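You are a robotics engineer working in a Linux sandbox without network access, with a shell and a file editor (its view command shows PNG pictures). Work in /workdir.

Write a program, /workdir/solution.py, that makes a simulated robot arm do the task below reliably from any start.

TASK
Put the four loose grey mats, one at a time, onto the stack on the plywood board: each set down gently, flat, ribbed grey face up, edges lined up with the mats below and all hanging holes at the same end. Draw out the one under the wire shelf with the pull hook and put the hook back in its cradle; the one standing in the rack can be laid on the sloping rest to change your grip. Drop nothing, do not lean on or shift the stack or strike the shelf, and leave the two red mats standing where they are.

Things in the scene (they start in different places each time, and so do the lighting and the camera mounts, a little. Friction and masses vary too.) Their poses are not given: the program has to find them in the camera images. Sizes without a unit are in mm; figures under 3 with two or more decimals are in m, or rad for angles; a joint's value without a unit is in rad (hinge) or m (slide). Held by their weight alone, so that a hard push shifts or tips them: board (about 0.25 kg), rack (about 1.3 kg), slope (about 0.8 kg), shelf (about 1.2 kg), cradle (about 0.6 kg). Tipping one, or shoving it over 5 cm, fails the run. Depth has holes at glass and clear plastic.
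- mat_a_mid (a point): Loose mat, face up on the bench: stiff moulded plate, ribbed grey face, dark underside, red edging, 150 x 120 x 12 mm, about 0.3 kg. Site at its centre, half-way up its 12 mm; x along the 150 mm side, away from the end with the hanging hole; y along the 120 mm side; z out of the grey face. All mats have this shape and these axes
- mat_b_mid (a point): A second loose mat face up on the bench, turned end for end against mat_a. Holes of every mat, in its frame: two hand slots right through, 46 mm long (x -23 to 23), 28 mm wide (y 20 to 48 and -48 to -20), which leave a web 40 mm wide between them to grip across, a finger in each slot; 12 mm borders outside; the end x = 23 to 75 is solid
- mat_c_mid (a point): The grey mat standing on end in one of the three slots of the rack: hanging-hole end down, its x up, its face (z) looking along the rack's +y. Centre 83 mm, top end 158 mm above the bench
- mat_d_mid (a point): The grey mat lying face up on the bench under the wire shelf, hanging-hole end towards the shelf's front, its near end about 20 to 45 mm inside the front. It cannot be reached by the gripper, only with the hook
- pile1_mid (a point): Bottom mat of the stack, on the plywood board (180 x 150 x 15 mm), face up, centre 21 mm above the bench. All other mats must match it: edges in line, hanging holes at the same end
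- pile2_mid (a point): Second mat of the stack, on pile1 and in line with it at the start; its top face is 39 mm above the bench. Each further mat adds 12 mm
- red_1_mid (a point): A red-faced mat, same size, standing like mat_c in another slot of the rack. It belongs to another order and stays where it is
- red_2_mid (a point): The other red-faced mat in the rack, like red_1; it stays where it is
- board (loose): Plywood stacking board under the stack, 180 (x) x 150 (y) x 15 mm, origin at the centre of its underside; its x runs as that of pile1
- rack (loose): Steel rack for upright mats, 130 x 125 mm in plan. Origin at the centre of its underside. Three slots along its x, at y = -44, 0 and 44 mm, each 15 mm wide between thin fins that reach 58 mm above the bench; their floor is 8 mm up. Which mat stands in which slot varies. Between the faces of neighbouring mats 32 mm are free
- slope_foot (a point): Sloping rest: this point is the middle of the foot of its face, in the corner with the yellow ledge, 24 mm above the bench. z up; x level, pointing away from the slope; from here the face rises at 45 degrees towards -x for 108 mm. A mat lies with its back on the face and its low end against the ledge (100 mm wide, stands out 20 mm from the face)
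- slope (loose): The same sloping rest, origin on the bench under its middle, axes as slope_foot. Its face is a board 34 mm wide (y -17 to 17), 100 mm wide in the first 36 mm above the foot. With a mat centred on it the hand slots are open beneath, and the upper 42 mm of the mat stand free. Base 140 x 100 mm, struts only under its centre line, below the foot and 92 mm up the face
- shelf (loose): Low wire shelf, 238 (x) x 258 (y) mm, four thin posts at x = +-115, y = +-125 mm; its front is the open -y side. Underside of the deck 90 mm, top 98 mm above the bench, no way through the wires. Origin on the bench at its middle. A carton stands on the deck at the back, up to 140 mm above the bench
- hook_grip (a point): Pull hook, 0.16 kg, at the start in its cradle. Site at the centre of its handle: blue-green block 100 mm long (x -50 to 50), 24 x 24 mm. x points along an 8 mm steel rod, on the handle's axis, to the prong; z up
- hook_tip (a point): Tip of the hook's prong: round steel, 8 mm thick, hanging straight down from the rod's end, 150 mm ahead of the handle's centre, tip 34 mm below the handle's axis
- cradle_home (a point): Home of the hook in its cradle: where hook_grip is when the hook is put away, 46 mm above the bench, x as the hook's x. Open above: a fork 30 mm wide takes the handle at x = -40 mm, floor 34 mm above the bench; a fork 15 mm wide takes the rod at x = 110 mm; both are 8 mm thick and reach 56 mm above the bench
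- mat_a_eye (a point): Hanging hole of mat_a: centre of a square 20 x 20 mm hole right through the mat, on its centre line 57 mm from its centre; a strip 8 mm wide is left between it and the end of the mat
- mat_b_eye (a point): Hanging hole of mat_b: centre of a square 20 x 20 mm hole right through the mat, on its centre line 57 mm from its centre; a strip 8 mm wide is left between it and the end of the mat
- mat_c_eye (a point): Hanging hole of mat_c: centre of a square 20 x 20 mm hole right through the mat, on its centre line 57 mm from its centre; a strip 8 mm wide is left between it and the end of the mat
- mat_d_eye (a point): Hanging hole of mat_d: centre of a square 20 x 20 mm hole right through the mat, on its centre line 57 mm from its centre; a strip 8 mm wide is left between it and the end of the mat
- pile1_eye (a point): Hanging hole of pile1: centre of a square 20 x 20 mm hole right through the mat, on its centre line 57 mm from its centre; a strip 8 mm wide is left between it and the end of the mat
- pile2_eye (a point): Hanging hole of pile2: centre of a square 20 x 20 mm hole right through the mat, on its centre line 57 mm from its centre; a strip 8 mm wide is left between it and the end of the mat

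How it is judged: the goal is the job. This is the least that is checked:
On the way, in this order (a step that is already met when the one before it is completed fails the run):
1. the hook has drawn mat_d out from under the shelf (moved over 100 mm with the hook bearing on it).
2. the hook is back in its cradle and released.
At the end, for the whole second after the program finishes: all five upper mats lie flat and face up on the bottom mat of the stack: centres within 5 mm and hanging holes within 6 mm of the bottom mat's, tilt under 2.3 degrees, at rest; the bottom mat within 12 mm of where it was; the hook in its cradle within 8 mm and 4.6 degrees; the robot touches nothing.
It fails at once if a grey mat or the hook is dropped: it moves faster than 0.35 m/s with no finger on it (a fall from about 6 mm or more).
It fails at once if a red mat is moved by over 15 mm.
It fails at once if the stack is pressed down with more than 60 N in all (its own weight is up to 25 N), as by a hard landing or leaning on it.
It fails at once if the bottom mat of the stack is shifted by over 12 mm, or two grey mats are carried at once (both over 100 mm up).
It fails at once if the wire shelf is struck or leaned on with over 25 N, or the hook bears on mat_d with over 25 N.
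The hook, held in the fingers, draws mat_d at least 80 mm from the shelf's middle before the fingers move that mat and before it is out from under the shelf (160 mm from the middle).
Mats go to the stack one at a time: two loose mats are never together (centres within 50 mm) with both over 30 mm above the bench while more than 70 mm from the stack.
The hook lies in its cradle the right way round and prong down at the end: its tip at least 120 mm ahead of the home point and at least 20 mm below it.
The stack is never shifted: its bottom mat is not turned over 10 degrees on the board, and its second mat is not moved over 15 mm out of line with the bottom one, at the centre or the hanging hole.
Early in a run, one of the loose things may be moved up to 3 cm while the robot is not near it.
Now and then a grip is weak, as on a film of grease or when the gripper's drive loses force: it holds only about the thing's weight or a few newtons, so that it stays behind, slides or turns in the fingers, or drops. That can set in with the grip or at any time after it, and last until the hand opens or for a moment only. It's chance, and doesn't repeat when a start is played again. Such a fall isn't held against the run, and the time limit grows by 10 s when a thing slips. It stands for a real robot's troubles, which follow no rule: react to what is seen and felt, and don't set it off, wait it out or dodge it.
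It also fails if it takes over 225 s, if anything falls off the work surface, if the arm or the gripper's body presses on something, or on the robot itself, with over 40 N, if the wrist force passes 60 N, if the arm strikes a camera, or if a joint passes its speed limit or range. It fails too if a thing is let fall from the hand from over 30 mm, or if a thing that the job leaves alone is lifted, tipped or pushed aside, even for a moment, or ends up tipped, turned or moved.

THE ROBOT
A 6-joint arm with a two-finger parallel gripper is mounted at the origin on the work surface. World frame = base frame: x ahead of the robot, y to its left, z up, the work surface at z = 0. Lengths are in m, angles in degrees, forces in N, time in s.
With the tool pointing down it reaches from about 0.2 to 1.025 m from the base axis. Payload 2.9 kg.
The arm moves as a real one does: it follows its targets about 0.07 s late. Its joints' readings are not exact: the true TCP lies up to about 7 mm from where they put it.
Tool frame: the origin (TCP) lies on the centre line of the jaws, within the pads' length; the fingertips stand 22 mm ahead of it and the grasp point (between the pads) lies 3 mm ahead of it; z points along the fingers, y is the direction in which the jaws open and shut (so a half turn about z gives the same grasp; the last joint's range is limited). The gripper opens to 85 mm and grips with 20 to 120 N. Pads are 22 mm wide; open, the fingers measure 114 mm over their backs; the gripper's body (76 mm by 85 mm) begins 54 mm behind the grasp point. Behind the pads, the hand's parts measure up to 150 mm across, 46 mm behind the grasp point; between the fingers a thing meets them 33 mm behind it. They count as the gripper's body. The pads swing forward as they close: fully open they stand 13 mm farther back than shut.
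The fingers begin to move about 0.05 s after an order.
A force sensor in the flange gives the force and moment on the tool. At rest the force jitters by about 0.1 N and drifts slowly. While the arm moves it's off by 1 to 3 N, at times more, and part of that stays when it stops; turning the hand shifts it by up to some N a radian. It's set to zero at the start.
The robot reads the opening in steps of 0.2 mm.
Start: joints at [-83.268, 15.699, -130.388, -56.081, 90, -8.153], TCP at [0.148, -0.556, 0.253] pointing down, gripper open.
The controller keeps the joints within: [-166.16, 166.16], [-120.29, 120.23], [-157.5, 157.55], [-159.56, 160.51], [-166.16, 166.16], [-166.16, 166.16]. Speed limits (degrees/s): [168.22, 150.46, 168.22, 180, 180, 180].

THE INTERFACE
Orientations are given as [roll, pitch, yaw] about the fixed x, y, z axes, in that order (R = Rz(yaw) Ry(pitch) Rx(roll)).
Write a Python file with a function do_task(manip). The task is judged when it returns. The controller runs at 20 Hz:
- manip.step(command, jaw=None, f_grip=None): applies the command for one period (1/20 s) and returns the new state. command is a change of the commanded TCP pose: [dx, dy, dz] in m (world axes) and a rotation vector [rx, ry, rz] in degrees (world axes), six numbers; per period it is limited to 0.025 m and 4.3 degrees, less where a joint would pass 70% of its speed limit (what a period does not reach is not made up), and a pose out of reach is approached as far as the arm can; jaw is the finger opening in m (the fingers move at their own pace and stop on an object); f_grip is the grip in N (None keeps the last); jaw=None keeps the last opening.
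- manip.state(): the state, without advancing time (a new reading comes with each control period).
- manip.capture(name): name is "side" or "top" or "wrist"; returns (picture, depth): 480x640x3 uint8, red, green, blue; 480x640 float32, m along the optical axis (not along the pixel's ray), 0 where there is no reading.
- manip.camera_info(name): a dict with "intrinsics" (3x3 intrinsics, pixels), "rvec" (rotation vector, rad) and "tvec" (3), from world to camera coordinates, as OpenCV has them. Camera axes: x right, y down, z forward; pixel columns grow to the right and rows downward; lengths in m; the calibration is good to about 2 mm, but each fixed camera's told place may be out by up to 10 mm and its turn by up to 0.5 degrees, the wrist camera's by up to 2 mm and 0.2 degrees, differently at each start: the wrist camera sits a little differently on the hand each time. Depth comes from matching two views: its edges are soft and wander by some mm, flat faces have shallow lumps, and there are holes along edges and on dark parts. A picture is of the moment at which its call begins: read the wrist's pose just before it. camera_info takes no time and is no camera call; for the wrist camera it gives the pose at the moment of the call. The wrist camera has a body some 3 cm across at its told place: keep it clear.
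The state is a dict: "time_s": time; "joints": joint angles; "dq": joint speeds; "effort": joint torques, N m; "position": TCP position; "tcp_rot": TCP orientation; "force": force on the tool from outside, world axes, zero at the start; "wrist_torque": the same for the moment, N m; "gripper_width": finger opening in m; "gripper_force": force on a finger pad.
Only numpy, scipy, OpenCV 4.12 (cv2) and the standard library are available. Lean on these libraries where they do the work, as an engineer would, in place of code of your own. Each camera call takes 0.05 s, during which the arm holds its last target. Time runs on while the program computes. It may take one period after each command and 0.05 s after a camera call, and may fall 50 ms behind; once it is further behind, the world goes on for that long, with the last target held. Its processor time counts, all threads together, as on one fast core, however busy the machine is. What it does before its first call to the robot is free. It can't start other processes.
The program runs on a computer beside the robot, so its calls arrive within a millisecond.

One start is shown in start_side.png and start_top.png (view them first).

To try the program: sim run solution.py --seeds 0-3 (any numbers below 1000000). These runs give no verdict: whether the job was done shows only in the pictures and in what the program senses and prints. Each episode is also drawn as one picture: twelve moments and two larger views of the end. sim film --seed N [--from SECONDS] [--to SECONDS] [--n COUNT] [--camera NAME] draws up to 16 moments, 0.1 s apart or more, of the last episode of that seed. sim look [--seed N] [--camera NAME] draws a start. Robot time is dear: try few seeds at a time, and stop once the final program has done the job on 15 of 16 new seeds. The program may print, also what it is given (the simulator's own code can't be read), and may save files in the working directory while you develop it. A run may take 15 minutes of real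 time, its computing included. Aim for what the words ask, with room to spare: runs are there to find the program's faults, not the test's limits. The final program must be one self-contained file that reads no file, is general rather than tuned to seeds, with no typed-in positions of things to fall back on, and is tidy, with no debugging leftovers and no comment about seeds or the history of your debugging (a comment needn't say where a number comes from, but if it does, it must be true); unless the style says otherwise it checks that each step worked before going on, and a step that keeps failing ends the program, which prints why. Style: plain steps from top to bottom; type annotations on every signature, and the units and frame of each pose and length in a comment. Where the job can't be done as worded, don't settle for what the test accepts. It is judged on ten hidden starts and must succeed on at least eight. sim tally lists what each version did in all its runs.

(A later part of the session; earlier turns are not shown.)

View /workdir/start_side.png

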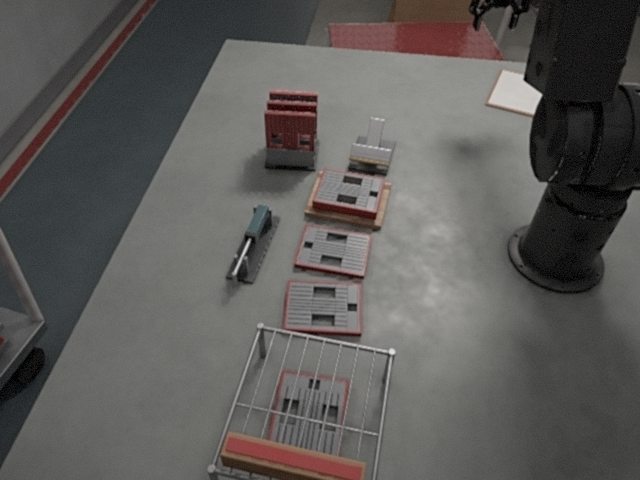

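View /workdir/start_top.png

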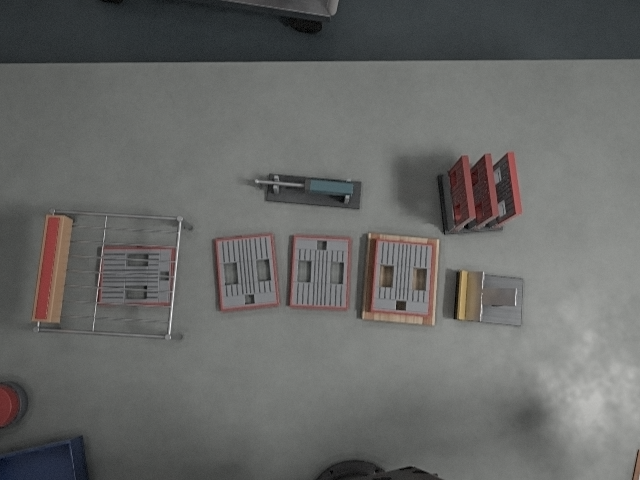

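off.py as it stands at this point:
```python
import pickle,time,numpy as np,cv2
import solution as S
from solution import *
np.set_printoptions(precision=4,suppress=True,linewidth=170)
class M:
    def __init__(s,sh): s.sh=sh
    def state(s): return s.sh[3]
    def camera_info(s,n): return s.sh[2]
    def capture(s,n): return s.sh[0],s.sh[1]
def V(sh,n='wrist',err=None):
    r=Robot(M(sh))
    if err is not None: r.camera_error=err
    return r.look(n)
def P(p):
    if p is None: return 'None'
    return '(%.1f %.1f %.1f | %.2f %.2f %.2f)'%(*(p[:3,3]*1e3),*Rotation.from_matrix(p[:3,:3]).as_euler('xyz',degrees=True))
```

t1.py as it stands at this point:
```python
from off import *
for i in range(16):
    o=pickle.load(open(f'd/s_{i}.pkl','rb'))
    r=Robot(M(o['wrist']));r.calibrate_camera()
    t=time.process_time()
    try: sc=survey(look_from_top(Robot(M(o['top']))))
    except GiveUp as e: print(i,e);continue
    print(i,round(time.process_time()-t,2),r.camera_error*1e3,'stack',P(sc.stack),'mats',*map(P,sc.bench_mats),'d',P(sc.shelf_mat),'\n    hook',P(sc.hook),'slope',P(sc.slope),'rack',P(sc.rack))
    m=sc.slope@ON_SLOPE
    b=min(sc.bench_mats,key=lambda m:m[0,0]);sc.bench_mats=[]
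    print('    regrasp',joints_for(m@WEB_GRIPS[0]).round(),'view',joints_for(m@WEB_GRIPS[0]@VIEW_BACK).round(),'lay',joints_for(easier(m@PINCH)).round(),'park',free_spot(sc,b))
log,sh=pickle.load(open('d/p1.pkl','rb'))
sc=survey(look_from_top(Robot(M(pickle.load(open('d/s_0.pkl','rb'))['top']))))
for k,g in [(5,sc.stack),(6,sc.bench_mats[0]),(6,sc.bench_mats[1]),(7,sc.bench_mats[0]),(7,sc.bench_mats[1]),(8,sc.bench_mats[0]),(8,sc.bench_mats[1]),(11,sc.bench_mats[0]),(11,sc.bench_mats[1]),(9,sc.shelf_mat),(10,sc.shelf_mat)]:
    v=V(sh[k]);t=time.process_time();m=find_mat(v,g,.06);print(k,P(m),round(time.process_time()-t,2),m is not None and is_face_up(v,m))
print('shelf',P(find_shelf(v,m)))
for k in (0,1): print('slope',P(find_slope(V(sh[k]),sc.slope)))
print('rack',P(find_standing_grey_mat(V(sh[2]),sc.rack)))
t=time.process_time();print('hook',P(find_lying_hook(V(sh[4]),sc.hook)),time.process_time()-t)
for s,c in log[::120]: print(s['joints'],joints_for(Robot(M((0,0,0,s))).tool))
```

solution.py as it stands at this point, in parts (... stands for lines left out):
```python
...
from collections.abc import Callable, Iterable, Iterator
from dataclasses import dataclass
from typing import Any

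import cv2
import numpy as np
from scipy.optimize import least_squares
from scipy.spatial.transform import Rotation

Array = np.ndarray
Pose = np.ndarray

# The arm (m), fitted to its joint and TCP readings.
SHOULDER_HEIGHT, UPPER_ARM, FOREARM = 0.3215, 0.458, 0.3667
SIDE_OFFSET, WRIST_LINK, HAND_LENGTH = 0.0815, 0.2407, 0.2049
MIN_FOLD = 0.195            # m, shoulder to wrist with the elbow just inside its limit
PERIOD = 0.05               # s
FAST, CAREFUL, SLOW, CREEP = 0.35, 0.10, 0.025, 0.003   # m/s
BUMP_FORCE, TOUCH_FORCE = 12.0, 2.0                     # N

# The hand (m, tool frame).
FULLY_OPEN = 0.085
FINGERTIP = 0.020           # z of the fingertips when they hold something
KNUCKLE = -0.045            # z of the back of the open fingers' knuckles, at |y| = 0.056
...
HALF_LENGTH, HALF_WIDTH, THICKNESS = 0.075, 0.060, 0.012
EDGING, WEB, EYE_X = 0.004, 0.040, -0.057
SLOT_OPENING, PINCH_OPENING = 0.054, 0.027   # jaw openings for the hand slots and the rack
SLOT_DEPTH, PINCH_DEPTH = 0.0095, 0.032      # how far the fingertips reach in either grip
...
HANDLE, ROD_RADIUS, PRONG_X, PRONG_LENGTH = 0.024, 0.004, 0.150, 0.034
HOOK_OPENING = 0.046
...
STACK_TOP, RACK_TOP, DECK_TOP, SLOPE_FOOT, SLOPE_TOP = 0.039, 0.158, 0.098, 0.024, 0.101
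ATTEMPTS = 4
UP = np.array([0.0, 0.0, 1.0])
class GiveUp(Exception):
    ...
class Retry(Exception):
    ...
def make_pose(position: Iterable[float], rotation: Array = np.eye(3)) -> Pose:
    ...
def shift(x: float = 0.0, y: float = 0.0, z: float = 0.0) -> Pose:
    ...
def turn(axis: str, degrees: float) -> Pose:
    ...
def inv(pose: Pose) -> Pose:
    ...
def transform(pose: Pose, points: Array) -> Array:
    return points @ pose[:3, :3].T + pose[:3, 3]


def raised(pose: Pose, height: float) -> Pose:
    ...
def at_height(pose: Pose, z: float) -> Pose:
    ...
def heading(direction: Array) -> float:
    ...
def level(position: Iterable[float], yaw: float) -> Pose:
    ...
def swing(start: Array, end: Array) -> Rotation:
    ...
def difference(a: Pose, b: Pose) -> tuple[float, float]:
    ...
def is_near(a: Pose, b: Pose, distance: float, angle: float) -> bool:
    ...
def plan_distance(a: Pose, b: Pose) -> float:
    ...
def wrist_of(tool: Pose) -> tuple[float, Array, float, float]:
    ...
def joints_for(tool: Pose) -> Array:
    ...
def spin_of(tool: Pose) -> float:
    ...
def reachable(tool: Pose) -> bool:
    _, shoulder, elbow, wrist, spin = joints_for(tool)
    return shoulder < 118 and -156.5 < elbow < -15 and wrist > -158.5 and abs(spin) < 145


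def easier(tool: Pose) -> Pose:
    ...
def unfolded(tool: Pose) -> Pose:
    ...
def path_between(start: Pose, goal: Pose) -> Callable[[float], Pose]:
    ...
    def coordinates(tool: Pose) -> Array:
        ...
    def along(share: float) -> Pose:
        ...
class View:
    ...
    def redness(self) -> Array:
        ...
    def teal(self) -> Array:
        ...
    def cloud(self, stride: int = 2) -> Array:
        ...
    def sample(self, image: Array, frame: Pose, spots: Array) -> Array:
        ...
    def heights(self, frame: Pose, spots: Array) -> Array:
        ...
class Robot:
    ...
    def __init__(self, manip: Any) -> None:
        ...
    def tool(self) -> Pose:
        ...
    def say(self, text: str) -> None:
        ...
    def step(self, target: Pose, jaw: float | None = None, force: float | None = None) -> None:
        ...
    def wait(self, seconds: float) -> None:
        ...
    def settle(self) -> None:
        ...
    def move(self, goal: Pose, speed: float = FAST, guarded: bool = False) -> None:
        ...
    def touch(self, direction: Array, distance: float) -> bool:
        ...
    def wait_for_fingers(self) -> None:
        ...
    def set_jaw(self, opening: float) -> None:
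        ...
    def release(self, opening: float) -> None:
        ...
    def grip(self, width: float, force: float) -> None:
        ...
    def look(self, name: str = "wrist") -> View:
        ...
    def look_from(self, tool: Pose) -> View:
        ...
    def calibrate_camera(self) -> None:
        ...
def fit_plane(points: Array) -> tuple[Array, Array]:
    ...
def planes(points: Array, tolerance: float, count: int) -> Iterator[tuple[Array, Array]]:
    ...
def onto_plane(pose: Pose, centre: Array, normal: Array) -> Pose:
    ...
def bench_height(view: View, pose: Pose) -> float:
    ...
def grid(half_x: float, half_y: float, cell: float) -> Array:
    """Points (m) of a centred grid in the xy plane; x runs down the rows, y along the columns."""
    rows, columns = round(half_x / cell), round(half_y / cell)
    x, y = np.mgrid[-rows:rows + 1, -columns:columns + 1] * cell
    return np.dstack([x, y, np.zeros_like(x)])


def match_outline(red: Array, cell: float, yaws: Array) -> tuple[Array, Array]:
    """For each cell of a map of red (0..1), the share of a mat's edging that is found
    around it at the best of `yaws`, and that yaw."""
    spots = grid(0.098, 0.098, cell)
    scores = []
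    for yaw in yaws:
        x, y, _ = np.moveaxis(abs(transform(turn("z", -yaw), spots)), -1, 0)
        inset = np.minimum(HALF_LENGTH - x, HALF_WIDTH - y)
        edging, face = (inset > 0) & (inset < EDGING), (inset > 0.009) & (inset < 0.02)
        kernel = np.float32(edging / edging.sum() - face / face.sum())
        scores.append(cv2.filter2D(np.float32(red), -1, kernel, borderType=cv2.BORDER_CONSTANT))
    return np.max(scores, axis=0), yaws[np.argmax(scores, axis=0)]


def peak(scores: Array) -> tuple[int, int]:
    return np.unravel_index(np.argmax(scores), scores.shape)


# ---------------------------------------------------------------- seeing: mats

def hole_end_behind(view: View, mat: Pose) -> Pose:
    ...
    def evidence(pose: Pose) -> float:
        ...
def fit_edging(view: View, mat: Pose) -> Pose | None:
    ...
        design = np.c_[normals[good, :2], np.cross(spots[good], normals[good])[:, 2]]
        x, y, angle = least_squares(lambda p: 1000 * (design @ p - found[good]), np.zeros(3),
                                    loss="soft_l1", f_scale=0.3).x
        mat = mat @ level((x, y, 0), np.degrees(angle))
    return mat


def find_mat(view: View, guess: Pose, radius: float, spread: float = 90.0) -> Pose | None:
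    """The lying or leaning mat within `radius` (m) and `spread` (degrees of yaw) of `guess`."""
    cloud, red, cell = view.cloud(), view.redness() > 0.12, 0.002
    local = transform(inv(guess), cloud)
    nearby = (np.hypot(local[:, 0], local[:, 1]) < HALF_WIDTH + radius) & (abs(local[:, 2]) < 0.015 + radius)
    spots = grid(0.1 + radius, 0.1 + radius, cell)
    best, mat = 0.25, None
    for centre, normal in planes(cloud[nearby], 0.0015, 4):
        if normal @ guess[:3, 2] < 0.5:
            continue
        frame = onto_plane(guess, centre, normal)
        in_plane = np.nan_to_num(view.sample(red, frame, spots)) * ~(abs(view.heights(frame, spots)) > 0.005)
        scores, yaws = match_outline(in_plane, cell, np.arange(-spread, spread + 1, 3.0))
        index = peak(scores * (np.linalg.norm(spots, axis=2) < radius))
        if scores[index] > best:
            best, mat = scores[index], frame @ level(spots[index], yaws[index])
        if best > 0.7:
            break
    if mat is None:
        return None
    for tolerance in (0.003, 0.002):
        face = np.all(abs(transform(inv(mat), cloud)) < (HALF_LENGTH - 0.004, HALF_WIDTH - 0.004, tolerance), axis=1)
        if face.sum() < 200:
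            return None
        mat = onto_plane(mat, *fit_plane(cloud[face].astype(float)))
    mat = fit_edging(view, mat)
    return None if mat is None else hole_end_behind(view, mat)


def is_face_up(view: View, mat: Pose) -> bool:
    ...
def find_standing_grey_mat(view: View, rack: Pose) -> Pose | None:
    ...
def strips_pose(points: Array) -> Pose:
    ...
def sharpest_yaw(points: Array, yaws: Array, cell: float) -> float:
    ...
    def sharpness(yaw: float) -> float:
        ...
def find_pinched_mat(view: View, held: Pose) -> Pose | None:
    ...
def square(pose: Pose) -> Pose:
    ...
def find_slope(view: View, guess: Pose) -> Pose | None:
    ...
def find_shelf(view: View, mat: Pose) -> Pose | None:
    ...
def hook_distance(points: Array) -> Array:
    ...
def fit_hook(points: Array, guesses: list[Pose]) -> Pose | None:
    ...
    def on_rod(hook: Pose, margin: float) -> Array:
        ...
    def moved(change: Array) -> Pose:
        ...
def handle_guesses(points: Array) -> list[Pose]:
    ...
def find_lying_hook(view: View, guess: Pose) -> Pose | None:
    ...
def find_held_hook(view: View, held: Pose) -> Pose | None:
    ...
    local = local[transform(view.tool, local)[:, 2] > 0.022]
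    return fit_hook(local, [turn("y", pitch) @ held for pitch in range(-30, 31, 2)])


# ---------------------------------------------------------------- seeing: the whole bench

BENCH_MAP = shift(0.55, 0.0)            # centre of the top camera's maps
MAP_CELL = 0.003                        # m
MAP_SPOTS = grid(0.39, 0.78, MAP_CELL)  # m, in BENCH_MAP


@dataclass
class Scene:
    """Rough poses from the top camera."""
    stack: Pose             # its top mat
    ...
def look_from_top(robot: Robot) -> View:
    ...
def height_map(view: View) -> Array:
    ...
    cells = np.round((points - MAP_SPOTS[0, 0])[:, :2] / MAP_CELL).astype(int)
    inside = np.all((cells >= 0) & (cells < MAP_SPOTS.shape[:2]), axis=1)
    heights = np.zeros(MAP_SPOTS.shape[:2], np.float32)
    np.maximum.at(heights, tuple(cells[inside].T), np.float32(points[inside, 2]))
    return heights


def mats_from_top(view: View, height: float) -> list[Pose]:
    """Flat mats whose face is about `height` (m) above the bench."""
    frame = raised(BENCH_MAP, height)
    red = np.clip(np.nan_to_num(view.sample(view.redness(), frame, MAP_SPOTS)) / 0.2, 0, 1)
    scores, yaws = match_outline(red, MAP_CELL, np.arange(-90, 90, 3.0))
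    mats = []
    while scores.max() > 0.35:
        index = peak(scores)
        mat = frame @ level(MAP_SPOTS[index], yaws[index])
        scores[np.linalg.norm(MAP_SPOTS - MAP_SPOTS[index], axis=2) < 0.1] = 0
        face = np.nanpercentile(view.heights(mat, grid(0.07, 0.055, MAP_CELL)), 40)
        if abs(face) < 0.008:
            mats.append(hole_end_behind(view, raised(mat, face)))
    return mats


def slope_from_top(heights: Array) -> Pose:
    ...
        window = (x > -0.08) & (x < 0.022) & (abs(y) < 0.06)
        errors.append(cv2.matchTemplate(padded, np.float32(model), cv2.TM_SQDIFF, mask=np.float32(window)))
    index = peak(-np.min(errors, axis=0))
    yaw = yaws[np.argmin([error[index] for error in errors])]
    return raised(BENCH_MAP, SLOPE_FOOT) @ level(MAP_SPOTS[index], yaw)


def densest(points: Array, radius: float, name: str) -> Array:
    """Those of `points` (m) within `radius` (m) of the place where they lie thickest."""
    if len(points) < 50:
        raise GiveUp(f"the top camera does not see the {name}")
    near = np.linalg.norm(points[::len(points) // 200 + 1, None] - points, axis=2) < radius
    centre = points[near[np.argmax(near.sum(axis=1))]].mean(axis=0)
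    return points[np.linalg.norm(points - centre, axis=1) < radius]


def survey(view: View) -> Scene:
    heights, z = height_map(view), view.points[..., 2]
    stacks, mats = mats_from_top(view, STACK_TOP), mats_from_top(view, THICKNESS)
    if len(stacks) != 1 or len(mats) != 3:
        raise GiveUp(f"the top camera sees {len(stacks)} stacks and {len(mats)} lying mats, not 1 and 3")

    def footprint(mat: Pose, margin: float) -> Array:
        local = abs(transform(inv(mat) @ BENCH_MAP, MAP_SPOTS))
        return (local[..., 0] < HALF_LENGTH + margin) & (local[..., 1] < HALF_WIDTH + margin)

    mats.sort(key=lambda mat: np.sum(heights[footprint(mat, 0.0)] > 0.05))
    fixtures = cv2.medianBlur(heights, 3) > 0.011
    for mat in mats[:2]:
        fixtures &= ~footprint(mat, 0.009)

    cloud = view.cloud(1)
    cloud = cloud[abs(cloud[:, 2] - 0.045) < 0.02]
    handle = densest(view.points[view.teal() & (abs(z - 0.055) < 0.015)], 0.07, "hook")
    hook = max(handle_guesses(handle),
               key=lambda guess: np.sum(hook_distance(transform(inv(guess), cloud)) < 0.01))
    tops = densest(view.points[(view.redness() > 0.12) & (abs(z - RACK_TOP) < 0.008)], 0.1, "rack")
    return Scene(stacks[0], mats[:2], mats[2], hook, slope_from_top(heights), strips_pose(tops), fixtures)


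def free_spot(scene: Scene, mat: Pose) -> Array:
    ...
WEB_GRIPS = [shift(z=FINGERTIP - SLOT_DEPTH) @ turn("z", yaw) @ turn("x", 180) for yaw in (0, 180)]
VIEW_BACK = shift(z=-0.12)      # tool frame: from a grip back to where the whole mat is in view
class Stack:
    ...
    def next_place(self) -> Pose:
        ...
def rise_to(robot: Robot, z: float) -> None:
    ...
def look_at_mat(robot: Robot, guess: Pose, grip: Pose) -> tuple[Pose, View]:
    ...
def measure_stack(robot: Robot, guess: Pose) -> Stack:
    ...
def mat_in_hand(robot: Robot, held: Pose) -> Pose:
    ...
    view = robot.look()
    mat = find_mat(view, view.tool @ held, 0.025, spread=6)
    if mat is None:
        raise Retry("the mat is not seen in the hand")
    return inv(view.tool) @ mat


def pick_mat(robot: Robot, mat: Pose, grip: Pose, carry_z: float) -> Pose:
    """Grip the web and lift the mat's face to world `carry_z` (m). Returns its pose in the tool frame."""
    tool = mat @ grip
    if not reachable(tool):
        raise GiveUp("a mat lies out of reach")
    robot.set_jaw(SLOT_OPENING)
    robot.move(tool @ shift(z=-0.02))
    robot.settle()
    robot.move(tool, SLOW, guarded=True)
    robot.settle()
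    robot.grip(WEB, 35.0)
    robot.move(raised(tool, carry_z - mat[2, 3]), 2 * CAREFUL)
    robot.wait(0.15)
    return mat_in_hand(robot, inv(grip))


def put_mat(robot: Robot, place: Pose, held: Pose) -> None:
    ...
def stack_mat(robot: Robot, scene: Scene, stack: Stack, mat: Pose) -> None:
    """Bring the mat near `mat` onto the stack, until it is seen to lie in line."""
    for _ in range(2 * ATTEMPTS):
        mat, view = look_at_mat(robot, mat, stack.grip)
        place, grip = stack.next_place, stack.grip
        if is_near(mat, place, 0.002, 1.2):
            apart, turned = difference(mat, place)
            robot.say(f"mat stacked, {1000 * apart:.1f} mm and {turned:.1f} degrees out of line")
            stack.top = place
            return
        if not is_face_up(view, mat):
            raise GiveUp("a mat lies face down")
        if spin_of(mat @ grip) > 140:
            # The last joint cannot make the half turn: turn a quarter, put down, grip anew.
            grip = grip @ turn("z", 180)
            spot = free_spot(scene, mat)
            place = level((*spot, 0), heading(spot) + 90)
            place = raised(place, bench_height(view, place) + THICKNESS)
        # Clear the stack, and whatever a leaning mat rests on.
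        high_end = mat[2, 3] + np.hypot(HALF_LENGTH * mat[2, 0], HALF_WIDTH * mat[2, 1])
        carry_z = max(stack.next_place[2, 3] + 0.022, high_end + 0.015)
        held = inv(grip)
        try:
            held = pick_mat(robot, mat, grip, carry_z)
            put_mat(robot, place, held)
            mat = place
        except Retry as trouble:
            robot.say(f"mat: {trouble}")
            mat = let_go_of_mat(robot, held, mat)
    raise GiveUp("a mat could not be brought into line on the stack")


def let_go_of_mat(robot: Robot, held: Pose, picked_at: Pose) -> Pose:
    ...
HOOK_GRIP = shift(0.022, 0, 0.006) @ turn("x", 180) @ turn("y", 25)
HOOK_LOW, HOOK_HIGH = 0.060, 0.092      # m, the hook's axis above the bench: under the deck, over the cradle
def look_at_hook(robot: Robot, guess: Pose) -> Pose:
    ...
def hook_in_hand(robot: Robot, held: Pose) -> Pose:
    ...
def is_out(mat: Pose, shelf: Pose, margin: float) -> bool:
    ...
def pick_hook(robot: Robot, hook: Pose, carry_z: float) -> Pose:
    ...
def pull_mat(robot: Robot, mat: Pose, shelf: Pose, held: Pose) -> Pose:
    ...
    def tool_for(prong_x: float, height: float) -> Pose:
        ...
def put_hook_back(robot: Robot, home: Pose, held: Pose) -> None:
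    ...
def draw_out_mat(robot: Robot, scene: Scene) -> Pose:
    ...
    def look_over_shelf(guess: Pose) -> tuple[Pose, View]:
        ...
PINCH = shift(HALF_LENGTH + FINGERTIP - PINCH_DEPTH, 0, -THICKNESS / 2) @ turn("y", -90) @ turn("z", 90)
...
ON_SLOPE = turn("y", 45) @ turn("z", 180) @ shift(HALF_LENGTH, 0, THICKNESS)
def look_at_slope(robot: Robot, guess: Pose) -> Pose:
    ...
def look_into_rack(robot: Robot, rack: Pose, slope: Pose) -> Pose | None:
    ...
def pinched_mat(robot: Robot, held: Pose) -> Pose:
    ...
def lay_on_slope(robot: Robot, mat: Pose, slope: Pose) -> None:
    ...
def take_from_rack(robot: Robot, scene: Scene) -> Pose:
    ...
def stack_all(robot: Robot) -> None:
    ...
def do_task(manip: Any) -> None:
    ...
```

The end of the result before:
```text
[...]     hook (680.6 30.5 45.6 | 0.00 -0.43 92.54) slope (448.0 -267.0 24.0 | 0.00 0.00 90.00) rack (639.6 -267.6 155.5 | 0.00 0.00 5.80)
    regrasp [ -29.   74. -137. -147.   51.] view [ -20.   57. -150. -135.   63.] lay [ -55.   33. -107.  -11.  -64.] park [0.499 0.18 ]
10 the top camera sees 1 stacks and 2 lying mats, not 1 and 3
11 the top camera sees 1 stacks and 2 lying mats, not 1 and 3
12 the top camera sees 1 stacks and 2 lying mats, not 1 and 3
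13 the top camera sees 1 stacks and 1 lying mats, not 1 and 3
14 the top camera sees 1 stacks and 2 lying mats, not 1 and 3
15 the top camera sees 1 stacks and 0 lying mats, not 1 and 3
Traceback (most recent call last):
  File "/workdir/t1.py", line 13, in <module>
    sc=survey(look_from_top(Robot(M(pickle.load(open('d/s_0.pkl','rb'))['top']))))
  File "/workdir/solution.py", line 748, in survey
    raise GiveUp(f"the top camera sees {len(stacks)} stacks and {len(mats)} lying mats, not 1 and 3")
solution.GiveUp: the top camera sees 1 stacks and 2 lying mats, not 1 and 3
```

```bash
cd /workdir; cat > t2.py <<'E'
from off import *
import cProfile,pstats
o=pickle.load(open(f'd/s_1.pkl','rb'))
cProfile.run("survey(look_from_top(Robot(M(o['top']))))",'/tmp/prof');pstats.Stats('/tmp/prof').sort_stats('tottime').print_stats(6)
ims=[]
for i in range(16):
    view=look_from_top(Robot(M(pickle.load(open(f'd/s_{i}.pkl','rb'))['top'])))
    frame = raised(BENCH_MAP, .012)
    red = np.clip(np.nan_to_num(view.sample(view.redness(), frame, MAP_SPOTS)) / 0.2, 0, 1)
    ims.append(red[::-1,::-1][60:220,40:420]*255)
    scores, yaws = match_outline(red, MAP_CELL, np.arange(-90, 90, 3.0));o=[]
    for k in range(8):
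        index = peak(scores);mat = frame @ level(MAP_SPOTS[index], yaws[index]);s=scores[index]
        scores[np.linalg.norm(MAP_SPOTS - MAP_SPOTS[index], axis=2) < 0.1] = 0
        o.append('%.2f y%.2f h%.0f'%(s,mat[1,3],1e3*np.nanpercentile(view.heights(mat, grid(0.07, 0.055, MAP_CELL)), 40)))
    print(i,' | '.join(o))
cv2.imwrite('m.png',np.vstack([np.hstack(ims[i*4:i*4+4]) for i in range(4)]))
E
python3 t2.py
```

View /workdir/m.png

```text
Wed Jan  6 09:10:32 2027    /tmp/prof

         16452 function calls (16442 primitive calls) in 8.398 seconds

   Ordered by: internal time
   List reduced from 266 to 6 due to restriction <6>

   ncalls  tottime  percall  cumtime  percall filename:lineno(function)
      120    4.170    0.035    4.170    0.035 {filter2D}
       36    2.782    0.077    2.782    0.077 {matchTemplate}
       14    0.499    0.036    0.499    0.036 {method 'argmax' of 'numpy.ndarray' objects}
      628    0.448    0.001    0.448    0.001 {method 'reduce' of 'numpy.ufunc' objects}
      186    0.168    0.001    0.168    0.001 /workdir/solution.py:84(transform)
      304    0.028    0.000    0.042    0.000 /workdir/solution.py:76(turn)


0 0.42 y0.21 h-2 | 0.42 y0.05 h-2 | 0.40 y-0.12 h25 | 0.31 y0.46 h-0 | 0.28 y0.70 h-13 | 0.28 y0.58 h-3 | 0.25 y-0.45 h-11 | 0.24 y-0.20 h-11
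1 0.47 y0.21 h-2 | 0.43 y0.06 h-2 | 0.39 y-0.10 h25 | 0.36 y0.45 h-0 | 0.28 y0.56 h-1 | 0.27 y0.70 h-12 | 0.23 y-0.41 h-12 | 0.21 y-0.16 h-12
2 0.44 y0.05 h-2 | 0.41 y0.21 h-2 | 0.41 y-0.12 h25 | 0.36 y0.46 h0 | 0.25 y-0.43 h-12 | 0.22 y-0.18 h-11 | 0.20 y0.33 h-12 | 0.18 y-0.24 h-10
3 0.44 y-0.12 h25 | 0.42 y0.21 h-3 | 0.42 y0.06 h-2 | 0.36 y0.46 h1 | 0.26 y0.70 h-13 | 0.25 y-0.22 h-11 | 0.23 y0.57 h-0 | 0.19 y-0.24 h-11
4 0.43 y0.21 h-2 | 0.41 y0.06 h-2 | 0.37 y-0.11 h24 | 0.35 y0.44 h-0 | 0.30 y0.57 h-5 | 0.28 y0.70 h-13 | 0.25 y-0.42 h-12 | 0.22 y-0.17 h-12
5 0.46 y0.05 h-2 | 0.44 y0.21 h-2 | 0.43 y-0.10 h25 | 0.30 y0.44 h-1 | 0.26 y0.69 h-11 | 0.26 y0.56 h-4 | 0.25 y-0.20 h-11 | 0.23 y-0.43 h-12
6 0.37 y-0.11 h25 | 0.36 y0.06 h-2 | 0.36 y0.22 h-2 | 0.35 y0.46 h-0 | 0.29 y0.57 h-0 | 0.28 y0.70 h-12 | 0.19 y0.56 h-8 | 0.19 y-0.41 h-12
7 0.42 y-0.10 h24 | 0.42 y0.05 h-2 | 0.40 y0.21 h-3 | 0.31 y0.45 h0 | 0.29 y0.57 h-3 | 0.26 y0.70 h-13 | 0.22 y-0.43 h-12 | 0.20 y-0.26 h40
8 0.44 y0.21 h-2 | 0.43 y0.05 h-2 | 0.43 y0.46 h1 | 0.41 y-0.10 h25 | 0.28 y0.70 h-13 | 0.26 y0.57 h1 | 0.25 y-0.19 h-11 | 0.22 y-0.42 h-12
9 0.43 y0.06 h-1 | 0.42 y0.22 h-2 | 0.42 y-0.11 h24 | 0.39 y0.45 h0 | 0.28 y0.69 h-12 | 0.26 y0.56 h-2 | 0.25 y-0.17 h-12 | 0.24 y-0.43 h-13
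10 0.41 y-0.13 h25 | 0.41 y0.05 h-2 | 0.41 y0.21 h-2 | 0.30 y0.44 h0 | 0.27 y0.69 h-13 | 0.27 y0.56 h-3 | 0.26 y-0.19 h-12 | 0.23 y-0.44 h-13
11 0.41 y-0.11 h25 | 0.41 y0.06 h-1 | 0.39 y0.21 h-3 | 0.32 y0.46 h0 | 0.28 y0.70 h-13 | 0.28 y0.56 h0 | 0.23 y-0.40 h-12 | 0.20 y-0.23 h48
12 0.41 y0.06 h-3 | 0.40 y0.21 h-2 | 0.39 y-0.10 h25 | 0.33 y0.44 h1 | 0.28 y0.69 h-12 | 0.28 y0.56 h-0 | 0.20 y0.69 h-13 | 0.19 y-0.17 h-11
13 0.37 y-0.10 h24 | 0.36 y0.06 h-2 | 0.33 y0.21 h-2 | 0.22 y-0.17 h-12 | 0.20 y0.45 h0 | 0.18 y-0.43 h-13 | 0.17 y-0.26 h47 | 0.16 y-0.22 h-12
14 0.45 y0.22 h-2 | 0.41 y0.06 h-3 | 0.41 y-0.10 h24 | 0.34 y0.46 h0 | 0.32 y0.59 h-1 | 0.27 y0.71 h-12 | 0.20 y-0.16 h-12 | 0.20 y0.58 h-8
15 0.35 y0.45 h1 | 0.35 y0.06 h-2 | 0.33 y-0.10 h24 | 0.33 y0.22 h-2 | 0.28 y0.69 h-12 | 0.27 y0.56 h2 | 0.19 y0.69 h-12 | 0.18 y0.55 h-8
[ WARN:0@57.949] global loadsave.cpp:1063 imwrite_ Unsupported depth image for selected encoder is fallbacked to CV_8U.
```

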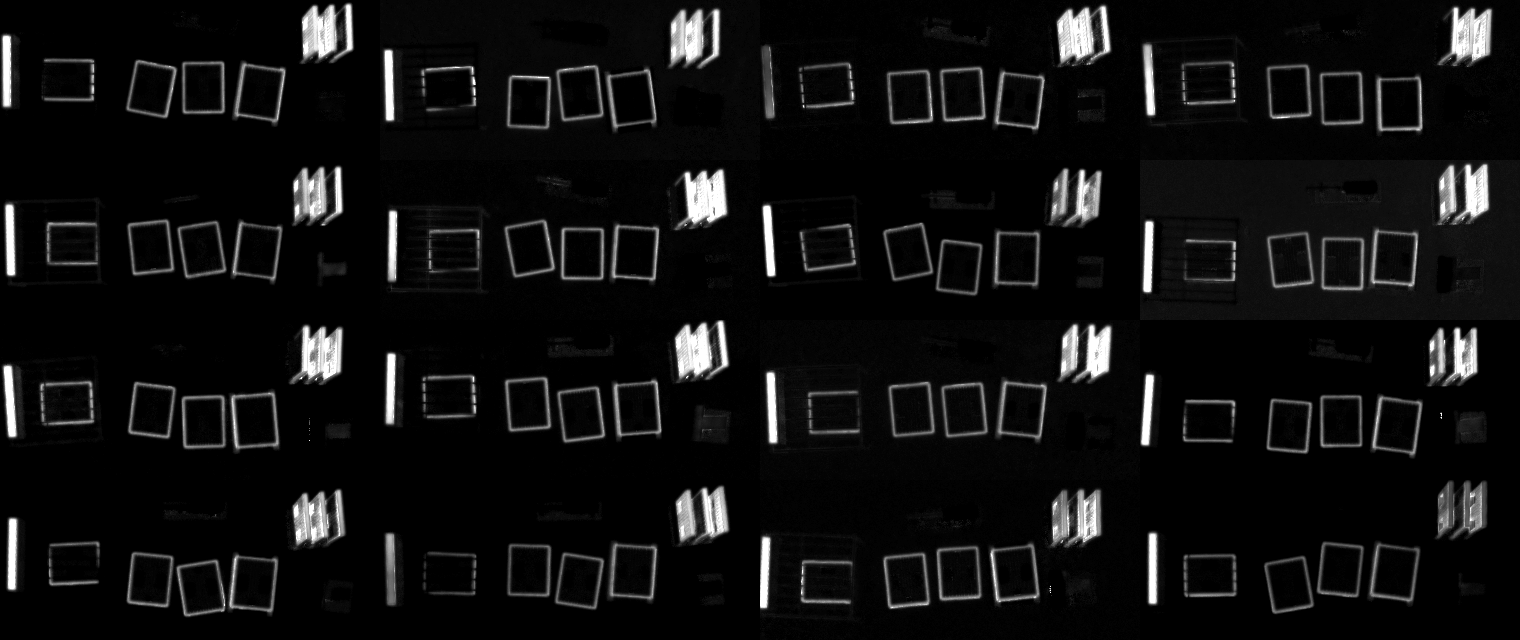

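```bash
cd /workdir; cat > ed.py <<'E'
def edit(*pairs,f='solution.py'):
    s=open(f).read()
    for a,b in pairs:
        if isinstance(a,tuple):
            i=s.index(a[0]);j=s.index(a[1],i);s=s[:i]+b+s[j:]
        else:
            assert s.count(a)==1,(s.count(a),a)
            s=s.replace(a,b)
    open(f,'w').write(s)
E
cat > e.py <<'E'
from ed import edit
edit(("from scipy.spatial.t","from scipy.signal import fftconvolve\nfrom scipy.spatial.t"),
("MIN_FOLD = 0.195","MIN_FOLD = 0.190"),
("-156.5 < elbow < -15 and wrist > -158.5","-156.3 < elbow < -15 and wrist > -156"),
("    return points @ pose[:3, :3].T + pose[:3, 3]","    return (points.reshape(-1, 3) @ pose[:3, :3].T + pose[:3, 3]).reshape(points.shape)"),
(("def match_outline","def peak"),'''def correlate(image: Array, kernels: Array) -> Array:
    """One map for each of `kernels`: its weighted sum of `image` around every cell."""
    full = fftconvolve(np.float32(image)[None], np.float32(kernels)[:, ::-1, ::-1], axes=(1, 2))
    margin = kernels.shape[1] // 2
    return full[:, margin:-margin, margin:-margin]


def turned_grids(half: float, cell: float, yaws: Array) -> tuple[Array, Array]:
    """x and y (m) of a square grid's cells in the frame of a thing turned by each of `yaws`."""
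    spots = np.array([transform(turn("z", -yaw), grid(half, half, cell)) for yaw in yaws])
    return spots[..., 0], spots[..., 1]


def match_outline(red: Array, cell: float, yaws: Array) -> Array:
    """For each of `yaws` and each cell of a map of red (0..1), the share of a mat's edging found there."""
    x, y = turned_grids(0.098, cell, yaws)
    inset = np.minimum(HALF_LENGTH - abs(x), HALF_WIDTH - abs(y))
    edging, face = (inset > 0) & (inset < EDGING), (inset > 0.009) & (inset < 0.02)
    return correlate(red, edging / edging.sum(axis=(1, 2), keepdims=True)
                     - face / face.sum(axis=(1, 2), keepdims=True))


'''),
("-> tuple[int, int]:\n    return np.unr","-> tuple[int, ...]:\n    return np.unr"),
("spread: float = 90.0","spread: float = 88.0"),
('''        scores, yaws = match_outline(in_plane, cell, np.arange(-spread, spread + 1, 3.0))
''','''        scores = match_outline(in_plane, cell, yaws)
'''),
("    best, mat = 0.25, None","    yaws = np.arange(-spread, spread + 1, 4.0)\n    best, mat = 0.25, None"),
("frame @ level(spots[index], yaws[index])","frame @ level(spots[index[1:]], yaws[index[0]])"),
("spread=6","spread=4"),
("MAP_CELL = 0.003 ","MAP_CELL = 0.004 "),
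("grid(0.39, 0.78, MAP_CELL)","grid(0.36, 0.72, MAP_CELL)"),
(("def mats_from_top","def densest"),'''def mats_from_top(view: View) -> list[Pose]:
    """The mats that lie flat on the bench or on the stack, clearest first."""
    frame = raised(BENCH_MAP, (THICKNESS + STACK_TOP) / 2)
    thin_red = cv2.morphologyEx(cv2.GaussianBlur(view.redness(), (3, 3), 0), cv2.MORPH_TOPHAT, np.ones((9, 9)))
    red = np.clip(np.nan_to_num(view.sample(thin_red, frame, MAP_SPOTS)) / 0.05, 0, 1)
    yaws = np.arange(-90, 90, 5.0)
    scores = match_outline(red, MAP_CELL, yaws)
    mats = []
    while scores.max() > 0.3:
        index = peak(scores)
        spot = MAP_SPOTS[index[1:]]
        scores[:, np.linalg.norm(MAP_SPOTS - spot, axis=2) < 0.1] = 0
        mat = frame @ level(spot, yaws[index[0]])
        face = np.nanpercentile(view.heights(mat, grid(0.07, 0.055, MAP_CELL)), 40)
        sight = mat[:3, 3] - view.camera[:3, 3]
        mat = shift(*(sight * face / sight[2])) @ mat
        if mat[2, 3] > THICKNESS / 2:
            mats.append(hole_end_behind(view, mat))
    return mats


def slope_from_top(heights: Array) -> Pose:
    """Where the slope's shape fits the height map with the least squared error."""
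    yaws = np.arange(-180, 180, 10.0)
    x, y = turned_grids(0.1, MAP_CELL, yaws)
    window = (x > -0.08) & (x < 0.022) & (abs(y) < 0.06)
    solid = (x > -0.076) & (x < 0.016) & (abs(y) < np.where(x > -0.026, 0.05, 0.017))
    model = np.where(solid, SLOPE_FOOT + abs(x), 0.004) * window
    heights = np.minimum(heights, 0.2)
    errors = (correlate(heights**2, window) - 2 * correlate(heights, model)
              + np.sum(model**2, axis=(1, 2), keepdims=True))
    index = peak(-errors)
    return raised(BENCH_MAP, SLOPE_FOOT) @ level(MAP_SPOTS[index[1:]], yaws[index[0]])


'''),
('''    stacks, mats = mats_from_top(view, STACK_TOP), mats_from_top(view, THICKNESS)
    if len(stacks) != 1 or len(mats) != 3:''','''    seen = mats_from_top(view)
    stacks = [mat for mat in seen if abs(mat[2, 3] - STACK_TOP) < 0.01]
    mats = [mat for mat in seen if abs(mat[2, 3] - THICKNESS) < 0.01][:3]
    if not stacks or len(mats) < 3:'''),
('''    tool = mat @ grip
    if not reachable(tool):
        raise GiveUp("a mat lies out of reach")
''','''    tool = mat @ grip
'''),
('''def pick_mat(''','''def leaned_into_reach(mat: Pose, grip: Pose) -> Pose:
    """`grip` (mat frame), leaned about the jaws' axis as little as the joints' ranges require."""
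    for lean in sorted(range(-20, 21, 4), key=abs):
        corner = 0.011 * abs(np.sin(np.radians(lean)))      # how much lower a pad's corner then reaches
        leaned = grip @ shift(z=FINGERTIP - corner / 2) @ turn("y", lean) @ shift(z=-FINGERTIP)
        if reachable(mat @ leaned):
            return leaned
    raise GiveUp("a mat lies out of reach")


def pick_mat('''),
("        held = inv(grip)\n        try:","        grip = leaned_into_reach(mat, grip)\n        held = inv(grip)\n        try:"),
)
E
python3 e.py; sed -i "s/^    m=sc.slope@ON_SLOPE/    m=sc.slope@ON_SLOPE;print('    n',len(mats_from_top(look_from_top(Robot(M(o['top']))))),end='')/" t1.py; OMP_NUM_THREADS=1 python3 t1.py
```

```text
0 1.56 [ 0.      0.0734 -0.0752] stack (480.6 -114.3 36.6 | 0.00 0.00 -10.00) mats (500.1 51.8 9.9 | 0.00 0.00 180.00) (496.1 205.9 9.5 | 0.00 0.00 -10.00) d (520.1 456.6 11.6 | 0.00 0.00 90.00) 
    hook (687.7 15.3 43.7 | 0.00 -0.63 80.82) slope (446.0 -268.0 24.0 | 0.00 0.00 90.00) rack (635.0 -287.2 155.8 | 0.00 0.00 3.60)
    n 5    regrasp [ -30.   74. -137. -148.   51.] view [ -20.   57. -150. -136.   63.] lay [ -56.   33. -107.  -11.  -64.] park [0.51  0.124]
1 0.82 [ 0.     -1.9353  0.0184] stack (460.7 -90.5 36.4 | 0.00 0.00 10.00) mats (455.8 213.8 9.8 | 0.00 0.00 180.00) (480.2 63.8 9.5 | 0.00 0.00 5.00) d (496.0 456.2 12.2 | 0.00 0.00 95.00) 
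    hook (658.1 44.3 43.7 | 0.00 -0.62 81.90) slope (446.0 -248.0 24.0 | 0.00 0.00 80.00) rack (619.4 -249.9 154.8 | 0.00 0.00 -0.70)
    n 6    regrasp [ -27.   68. -141. -135.   67.] view [ -17.   44. -149. -109.   81.] lay [ -57.   30. -117.  -20.  -57.] park [0.454 0.18 ]
2 1.01 [ 0.     -0.286   0.2251] stack (456.8 -114.0 37.0 | 0.00 0.00 -5.00) mats (471.9 213.6 9.7 | 0.00 0.00 5.00) (480.0 51.5 9.4 | 0.00 0.00 -175.00) d (503.8 463.9 12.7 | 0.00 0.00 95.00) 
    hook (661.6 39.0 44.8 | 0.00 -1.48 80.50) slope (446.0 -256.0 24.0 | 0.00 0.00 90.00) rack (628.5 -274.4 155.4 | 0.00 0.00 5.90)
    n 4    regrasp [ -28.   74. -138. -148.   53.] view [ -19.   56. -151. -135.   65.] lay [ -55.   32. -109.  -12.  -64.] park [0.478 0.132]
3 0.55 [ 0.     -0.4477 -0.6427] stack (449.0 -114.2 36.6 | 0.00 0.00 0.00) mats (488.0 213.9 9.1 | 0.00 0.00 -175.00) (467.6 55.8 9.7 | 0.00 0.00 0.00) d (511.8 456.0 13.0 | 0.00 0.00 90.00) 
    hook (676.1 70.3 43.4 | -0.00 -3.80 102.62) slope (446.0 -280.0 24.0 | 0.00 0.00 90.00) rack (627.6 -283.3 155.8 | 0.00 0.00 -3.40)
    n 5    regrasp [ -31.   74. -136. -147.   50.] view [ -21.   58. -149. -137.   61.] lay [ -56.   34. -106.  -10.  -65.] park [0.482 0.18 ]
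4 0.58 [ 0.     -0.5282  1.6639] stack (484.5 -106.5 36.0 | 0.00 0.00 -10.00) mats (492.3 55.9 9.8 | 0.00 0.00 -170.00) (500.3 209.9 10.0 | 0.00 0.00 5.00) d (508.2 444.3 11.8 | 0.00 0.00 90.00) 
    hook (649.5 14.9 43.3 | 0.00 0.86 99.39) slope (430.0 -280.0 24.0 | 0.00 0.00 90.00) rack (626.5 -260.3 155.7 | 0.00 0.00 1.40)
    n 6    regrasp [ -32.   76. -137. -151.   49.] view [ -22.   60. -151. -142.   60.] lay [ -57.   33. -107.  -10.  -66.] park [0.454 0.144]
5 0.98 [ 0.     -0.1173  0.8105] stack (480.5 -102.2 36.9 | 0.00 0.00 -5.00) mats (496.2 213.7 9.8 | 0.00 0.00 10.00) (480.0 55.6 9.7 | 0.00 0.00 180.00) d (487.9 440.2 11.4 | 0.00 0.00 90.00) 
    hook (664.8 37.3 43.0 | 0.00 -3.01 79.40) slope (418.0 -280.0 24.0 | 0.00 0.00 100.00) rack (618.4 -267.0 155.0 | 0.00 0.00 3.90)
    n 5    regrasp [ -34.   81. -136. -162.   36.] view [ -25.   72. -153. -165.   45.] lay [ -55.   34. -103.   -5.  -72.] park [0.494 0.144]
6 0.53 [ 0.      0.1053 -1.0018] stack (464.9 -106.4 36.5 | 0.00 0.00 -5.00) mats (439.2 64.0 9.4 | 0.00 0.00 175.00) (483.7 218.0 9.8 | 0.00 0.00 10.00) d (499.7 456.5 11.8 | 0.00 0.00 95.00) 
    hook (642.5 26.7 44.5 | 0.00 -0.07 89.61) slope (426.0 -252.0 24.0 | 0.00 0.00 90.00) rack (624.5 -255.8 155.3 | 0.00 0.00 -4.50)
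    n 5    regrasp [ -29.   77. -140. -153.   52.] view [ -19.   59. -154. -141.   64.] lay [ -56.   31. -111.  -13.  -65.] park [0.45 0.14]
7 0.67 [ 0.     -1.2453  0.3165] stack (464.6 -98.5 36.0 | 0.00 0.00 -5.00) mats (451.9 51.8 9.3 | 0.00 0.00 0.00) (464.1 210.0 9.3 | 0.00 0.00 -175.00) d (459.6 452.2 12.4 | 0.00 0.00 90.00) 
    hook (663.2 -1.3 42.8 | 0.00 4.71 95.55) slope (418.0 -248.0 24.0 | 0.00 0.00 90.00) rack (631.9 -276.2 155.6 | 0.00 0.00 2.80)
    n 5    regrasp [ -29.   78. -141. -155.   52.] view [ -19.   61. -155. -144.   64.] lay [ -57.   30. -113.  -13.  -65.] park [0.45  0.184]
8 0.89 [ 0.     -1.3721 -0.0611] stack (457.0 -98.3 36.5 | 0.00 0.00 5.00) mats (455.4 51.6 9.5 | 0.00 0.00 180.00) (491.9 205.6 9.6 | 0.00 0.00 -5.00) d (511.8 460.2 12.0 | 0.00 0.00 90.00) 
    hook (659.6 56.4 43.3 | 0.00 1.03 85.61) slope (426.0 -288.0 24.0 | 0.00 0.00 90.00) rack (632.3 -259.4 156.0 | 0.00 0.00 -2.60)
    n 4    regrasp [ -33.   76. -137. -152.   47.] view [ -23.   61. -151. -144.   59.] lay [ -58.   33. -106.   -9.  -66.] park [0.454 0.144]
9 0.56 [ 0.      0.2894 -0.3232] stack (492.6 -106.4 36.0 | 0.00 0.00 5.00) mats (508.3 217.8 9.9 | 0.00 0.00 -175.00) (479.9 59.8 10.4 | 0.00 0.00 5.00) d (532.2 456.1 12.3 | 0.00 0.00 90.00) 
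    hook (680.6 30.5 45.6 | 0.00 -0.43 92.54) slope (458.0 -268.0 24.0 | 0.00 0.00 80.00) rack (639.6 -267.6 155.5 | 0.00 0.00 5.80)
    n 5    regrasp [ -28.   67. -138. -132.   65.] view [ -18.   45. -146. -109.   78.] lay [ -58.   32. -113.  -18.  -57.] park [0.494 0.18 ]
10 0.57 [ 0.     -1.8449  1.4109] stack (488.7 -122.3 36.8 | 0.00 0.00 -5.00) mats (491.8 47.8 9.7 | 0.00 0.00 5.00) (491.8 205.9 9.6 | 0.00 0.00 -175.00) d (483.4 440.0 12.5 | 0.00 0.00 90.00) 
    hook (666.7 21.1 44.6 | 0.00 -0.42 81.05) slope (426.0 -284.0 24.0 | 0.00 0.00 90.00) rack (636.0 -282.1 155.1 | 0.00 0.00 -3.20)
    n 5    regrasp [ -33.   76. -137. -152.   48.] view [ -23.   61. -152. -144.   59.] lay [ -58.   33. -107.  -10.  -66.] park [0.506 0.176]
11 0.54 [ 0.     -0.0301  0.8411] stack (444.9 -106.4 36.5 | 0.00 0.00 -10.00) mats (459.7 55.9 10.7 | 0.00 0.00 180.00) (443.6 214.0 9.1 | 0.00 0.00 -5.00) d (459.5 456.3 12.0 | 0.00 0.00 90.00) 
    hook (662.4 31.8 43.2 | 0.00 -0.06 82.24) slope (430.0 -268.0 24.0 | 0.00 0.00 100.00) rack (626.0 -248.4 155.2 | 0.00 0.00 1.40)
    n 5    regrasp [ -32.   80. -136. -160.   38.] view [ -23.   70. -152. -160.   48.] lay [ -54.   34. -103.   -5.  -71.] park [0.466 0.136]
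12 0.59 [ 0.     -0.7376 -0.3582] stack (448.9 -94.4 36.5 | 0.00 0.00 -5.00) mats (463.7 209.7 9.5 | 0.00 0.00 -5.00) (435.4 55.7 9.3 | 0.00 0.00 -170.00) d (511.9 439.8 12.8 | 0.00 0.00 90.00) 
    hook (668.5 45.9 44.0 | 0.00 -2.00 93.16) slope (418.0 -280.0 24.0 | 0.00 0.00 90.00) rack (619.7 -261.8 155.2 | 0.00 0.00 6.10)
    n 5    regrasp [ -33.   77. -138. -154.   48.] view [ -23.   62. -153. -146.   59.] lay [ -58.   32. -108.  -10.  -66.] park [0.462 0.148]
13 0.54 [ 0.      0.3997 -0.6518] stack (484.8 -94.5 35.9 | 0.00 0.00 -5.00) mats (491.9 213.9 9.4 | 0.00 0.00 0.00) (459.4 63.9 9.4 | 0.00 0.00 170.00) d (479.4 452.1 12.3 | 0.00 0.00 90.00) 
    hook (668.7 65.2 45.0 | 0.00 -1.57 92.29) slope (434.0 -260.0 24.0 | 0.00 0.00 90.00) rack (631.0 -271.5 155.2 | 0.00 0.00 5.90)
    n 4    regrasp [ -30.   76. -139. -151.   51.] view [ -20.   58. -152. -139.   63.] lay [ -56.   32. -110.  -12.  -65.] park [0.47  0.152]
14 0.49 [ 0.      0.0174 -0.2381] stack (480.8 -98.4 36.1 | 0.00 0.00 5.00) mats (459.5 221.9 9.8 | 0.00 0.00 5.00) (483.8 63.8 9.2 | 0.00 0.00 -175.00) d (455.2 460.2 12.4 | 0.00 0.00 90.00) 
    hook (650.3 71.5 44.2 | 0.00 -0.73 93.03) slope (438.0 -232.0 24.0 | 0.00 0.00 90.00) rack (622.9 -255.1 155.1 | 0.00 0.00 1.50)
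    n 5    regrasp [ -26.   75. -141. -150.   55.] view [ -16.   56. -153. -134.   68.] lay [ -54.   30. -113.  -14.  -63.] park [0.454 0.14 ]
15 0.72 [ 0.     -2.4188 -0.8153] stack (480.6 -98.4 36.2 | 0.00 0.00 -10.00) mats (447.6 213.8 9.5 | 0.00 0.00 10.00) (492.1 59.8 10.3 | 0.00 0.00 175.00) d (475.5 451.9 13.0 | 0.00 0.00 90.00) 
    hook (665.7 22.4 46.3 | 0.00 -0.09 87.61) slope (430.0 -268.0 24.0 | 0.00 0.00 90.00) rack (630.5 -283.0 152.7 | 0.00 0.00 0.10)
    n 5    regrasp [ -31.   76. -138. -152.   50.] view [ -21.   59. -152. -141.   62.] lay [ -57.   32. -109.  -11.  -65.] park [0.49  0.148]
5 (474.5 -112.8 43.1 | -0.06 -0.41 -8.00) 0.65 True
6 (491.7 54.4 16.0 | -0.03 0.33 -178.86) 0.3 True
6 None 0.43 False
7 (491.6 54.3 16.1 | -0.01 0.34 -178.93) 0.29 True
7 None 0.25 False
8 (491.9 54.8 15.9 | -0.20 0.32 -178.90) 0.37 True
8 (495.4 224.0 16.5 | 0.29 -0.42 -10.38) 0.29 True
11 (491.5 53.9 16.1 | 0.24 0.20 -178.85) 0.27 True
11 (495.1 223.1 15.3 | -0.36 -0.33 -10.41) 0.39 True
9 None 0.36 False
10 (510.0 461.7 17.4 | -0.34 -0.16 89.94) 0.64 True
shelf (530.6 358.0 5.4 | 0.00 0.00 90.94)
slope (440.2 -256.0 28.4 | 0.00 0.00 89.97)
slope (440.1 -256.0 28.4 | 0.00 0.00 90.14)
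rack None
hook (683.1 20.4 51.8 | 0.13 0.18 80.52) 0.17823622899999947
[ -83.268    15.716  -130.416   -56.0622   90.0005   -8.1531] [ -83.266    15.7009 -130.4163  -56.0474   -8.1511]
[ -23.6364   25.3623 -112.1156  -47.558    90.0002  -23.6925] [ -23.6347   25.3512 -112.1169  -47.5481  -23.6909]
[ -17.9286   26.6723 -143.7482  -80.3975   90.076   -29.915 ] [ -17.9264   26.6537 -143.7493  -80.38    -29.9127]
[  10.9285   36.9753 -145.1375 -100.1222  104.3515  -43.3728] [  10.9308   36.9592 -145.1393 -100.1084  -43.3705]
```

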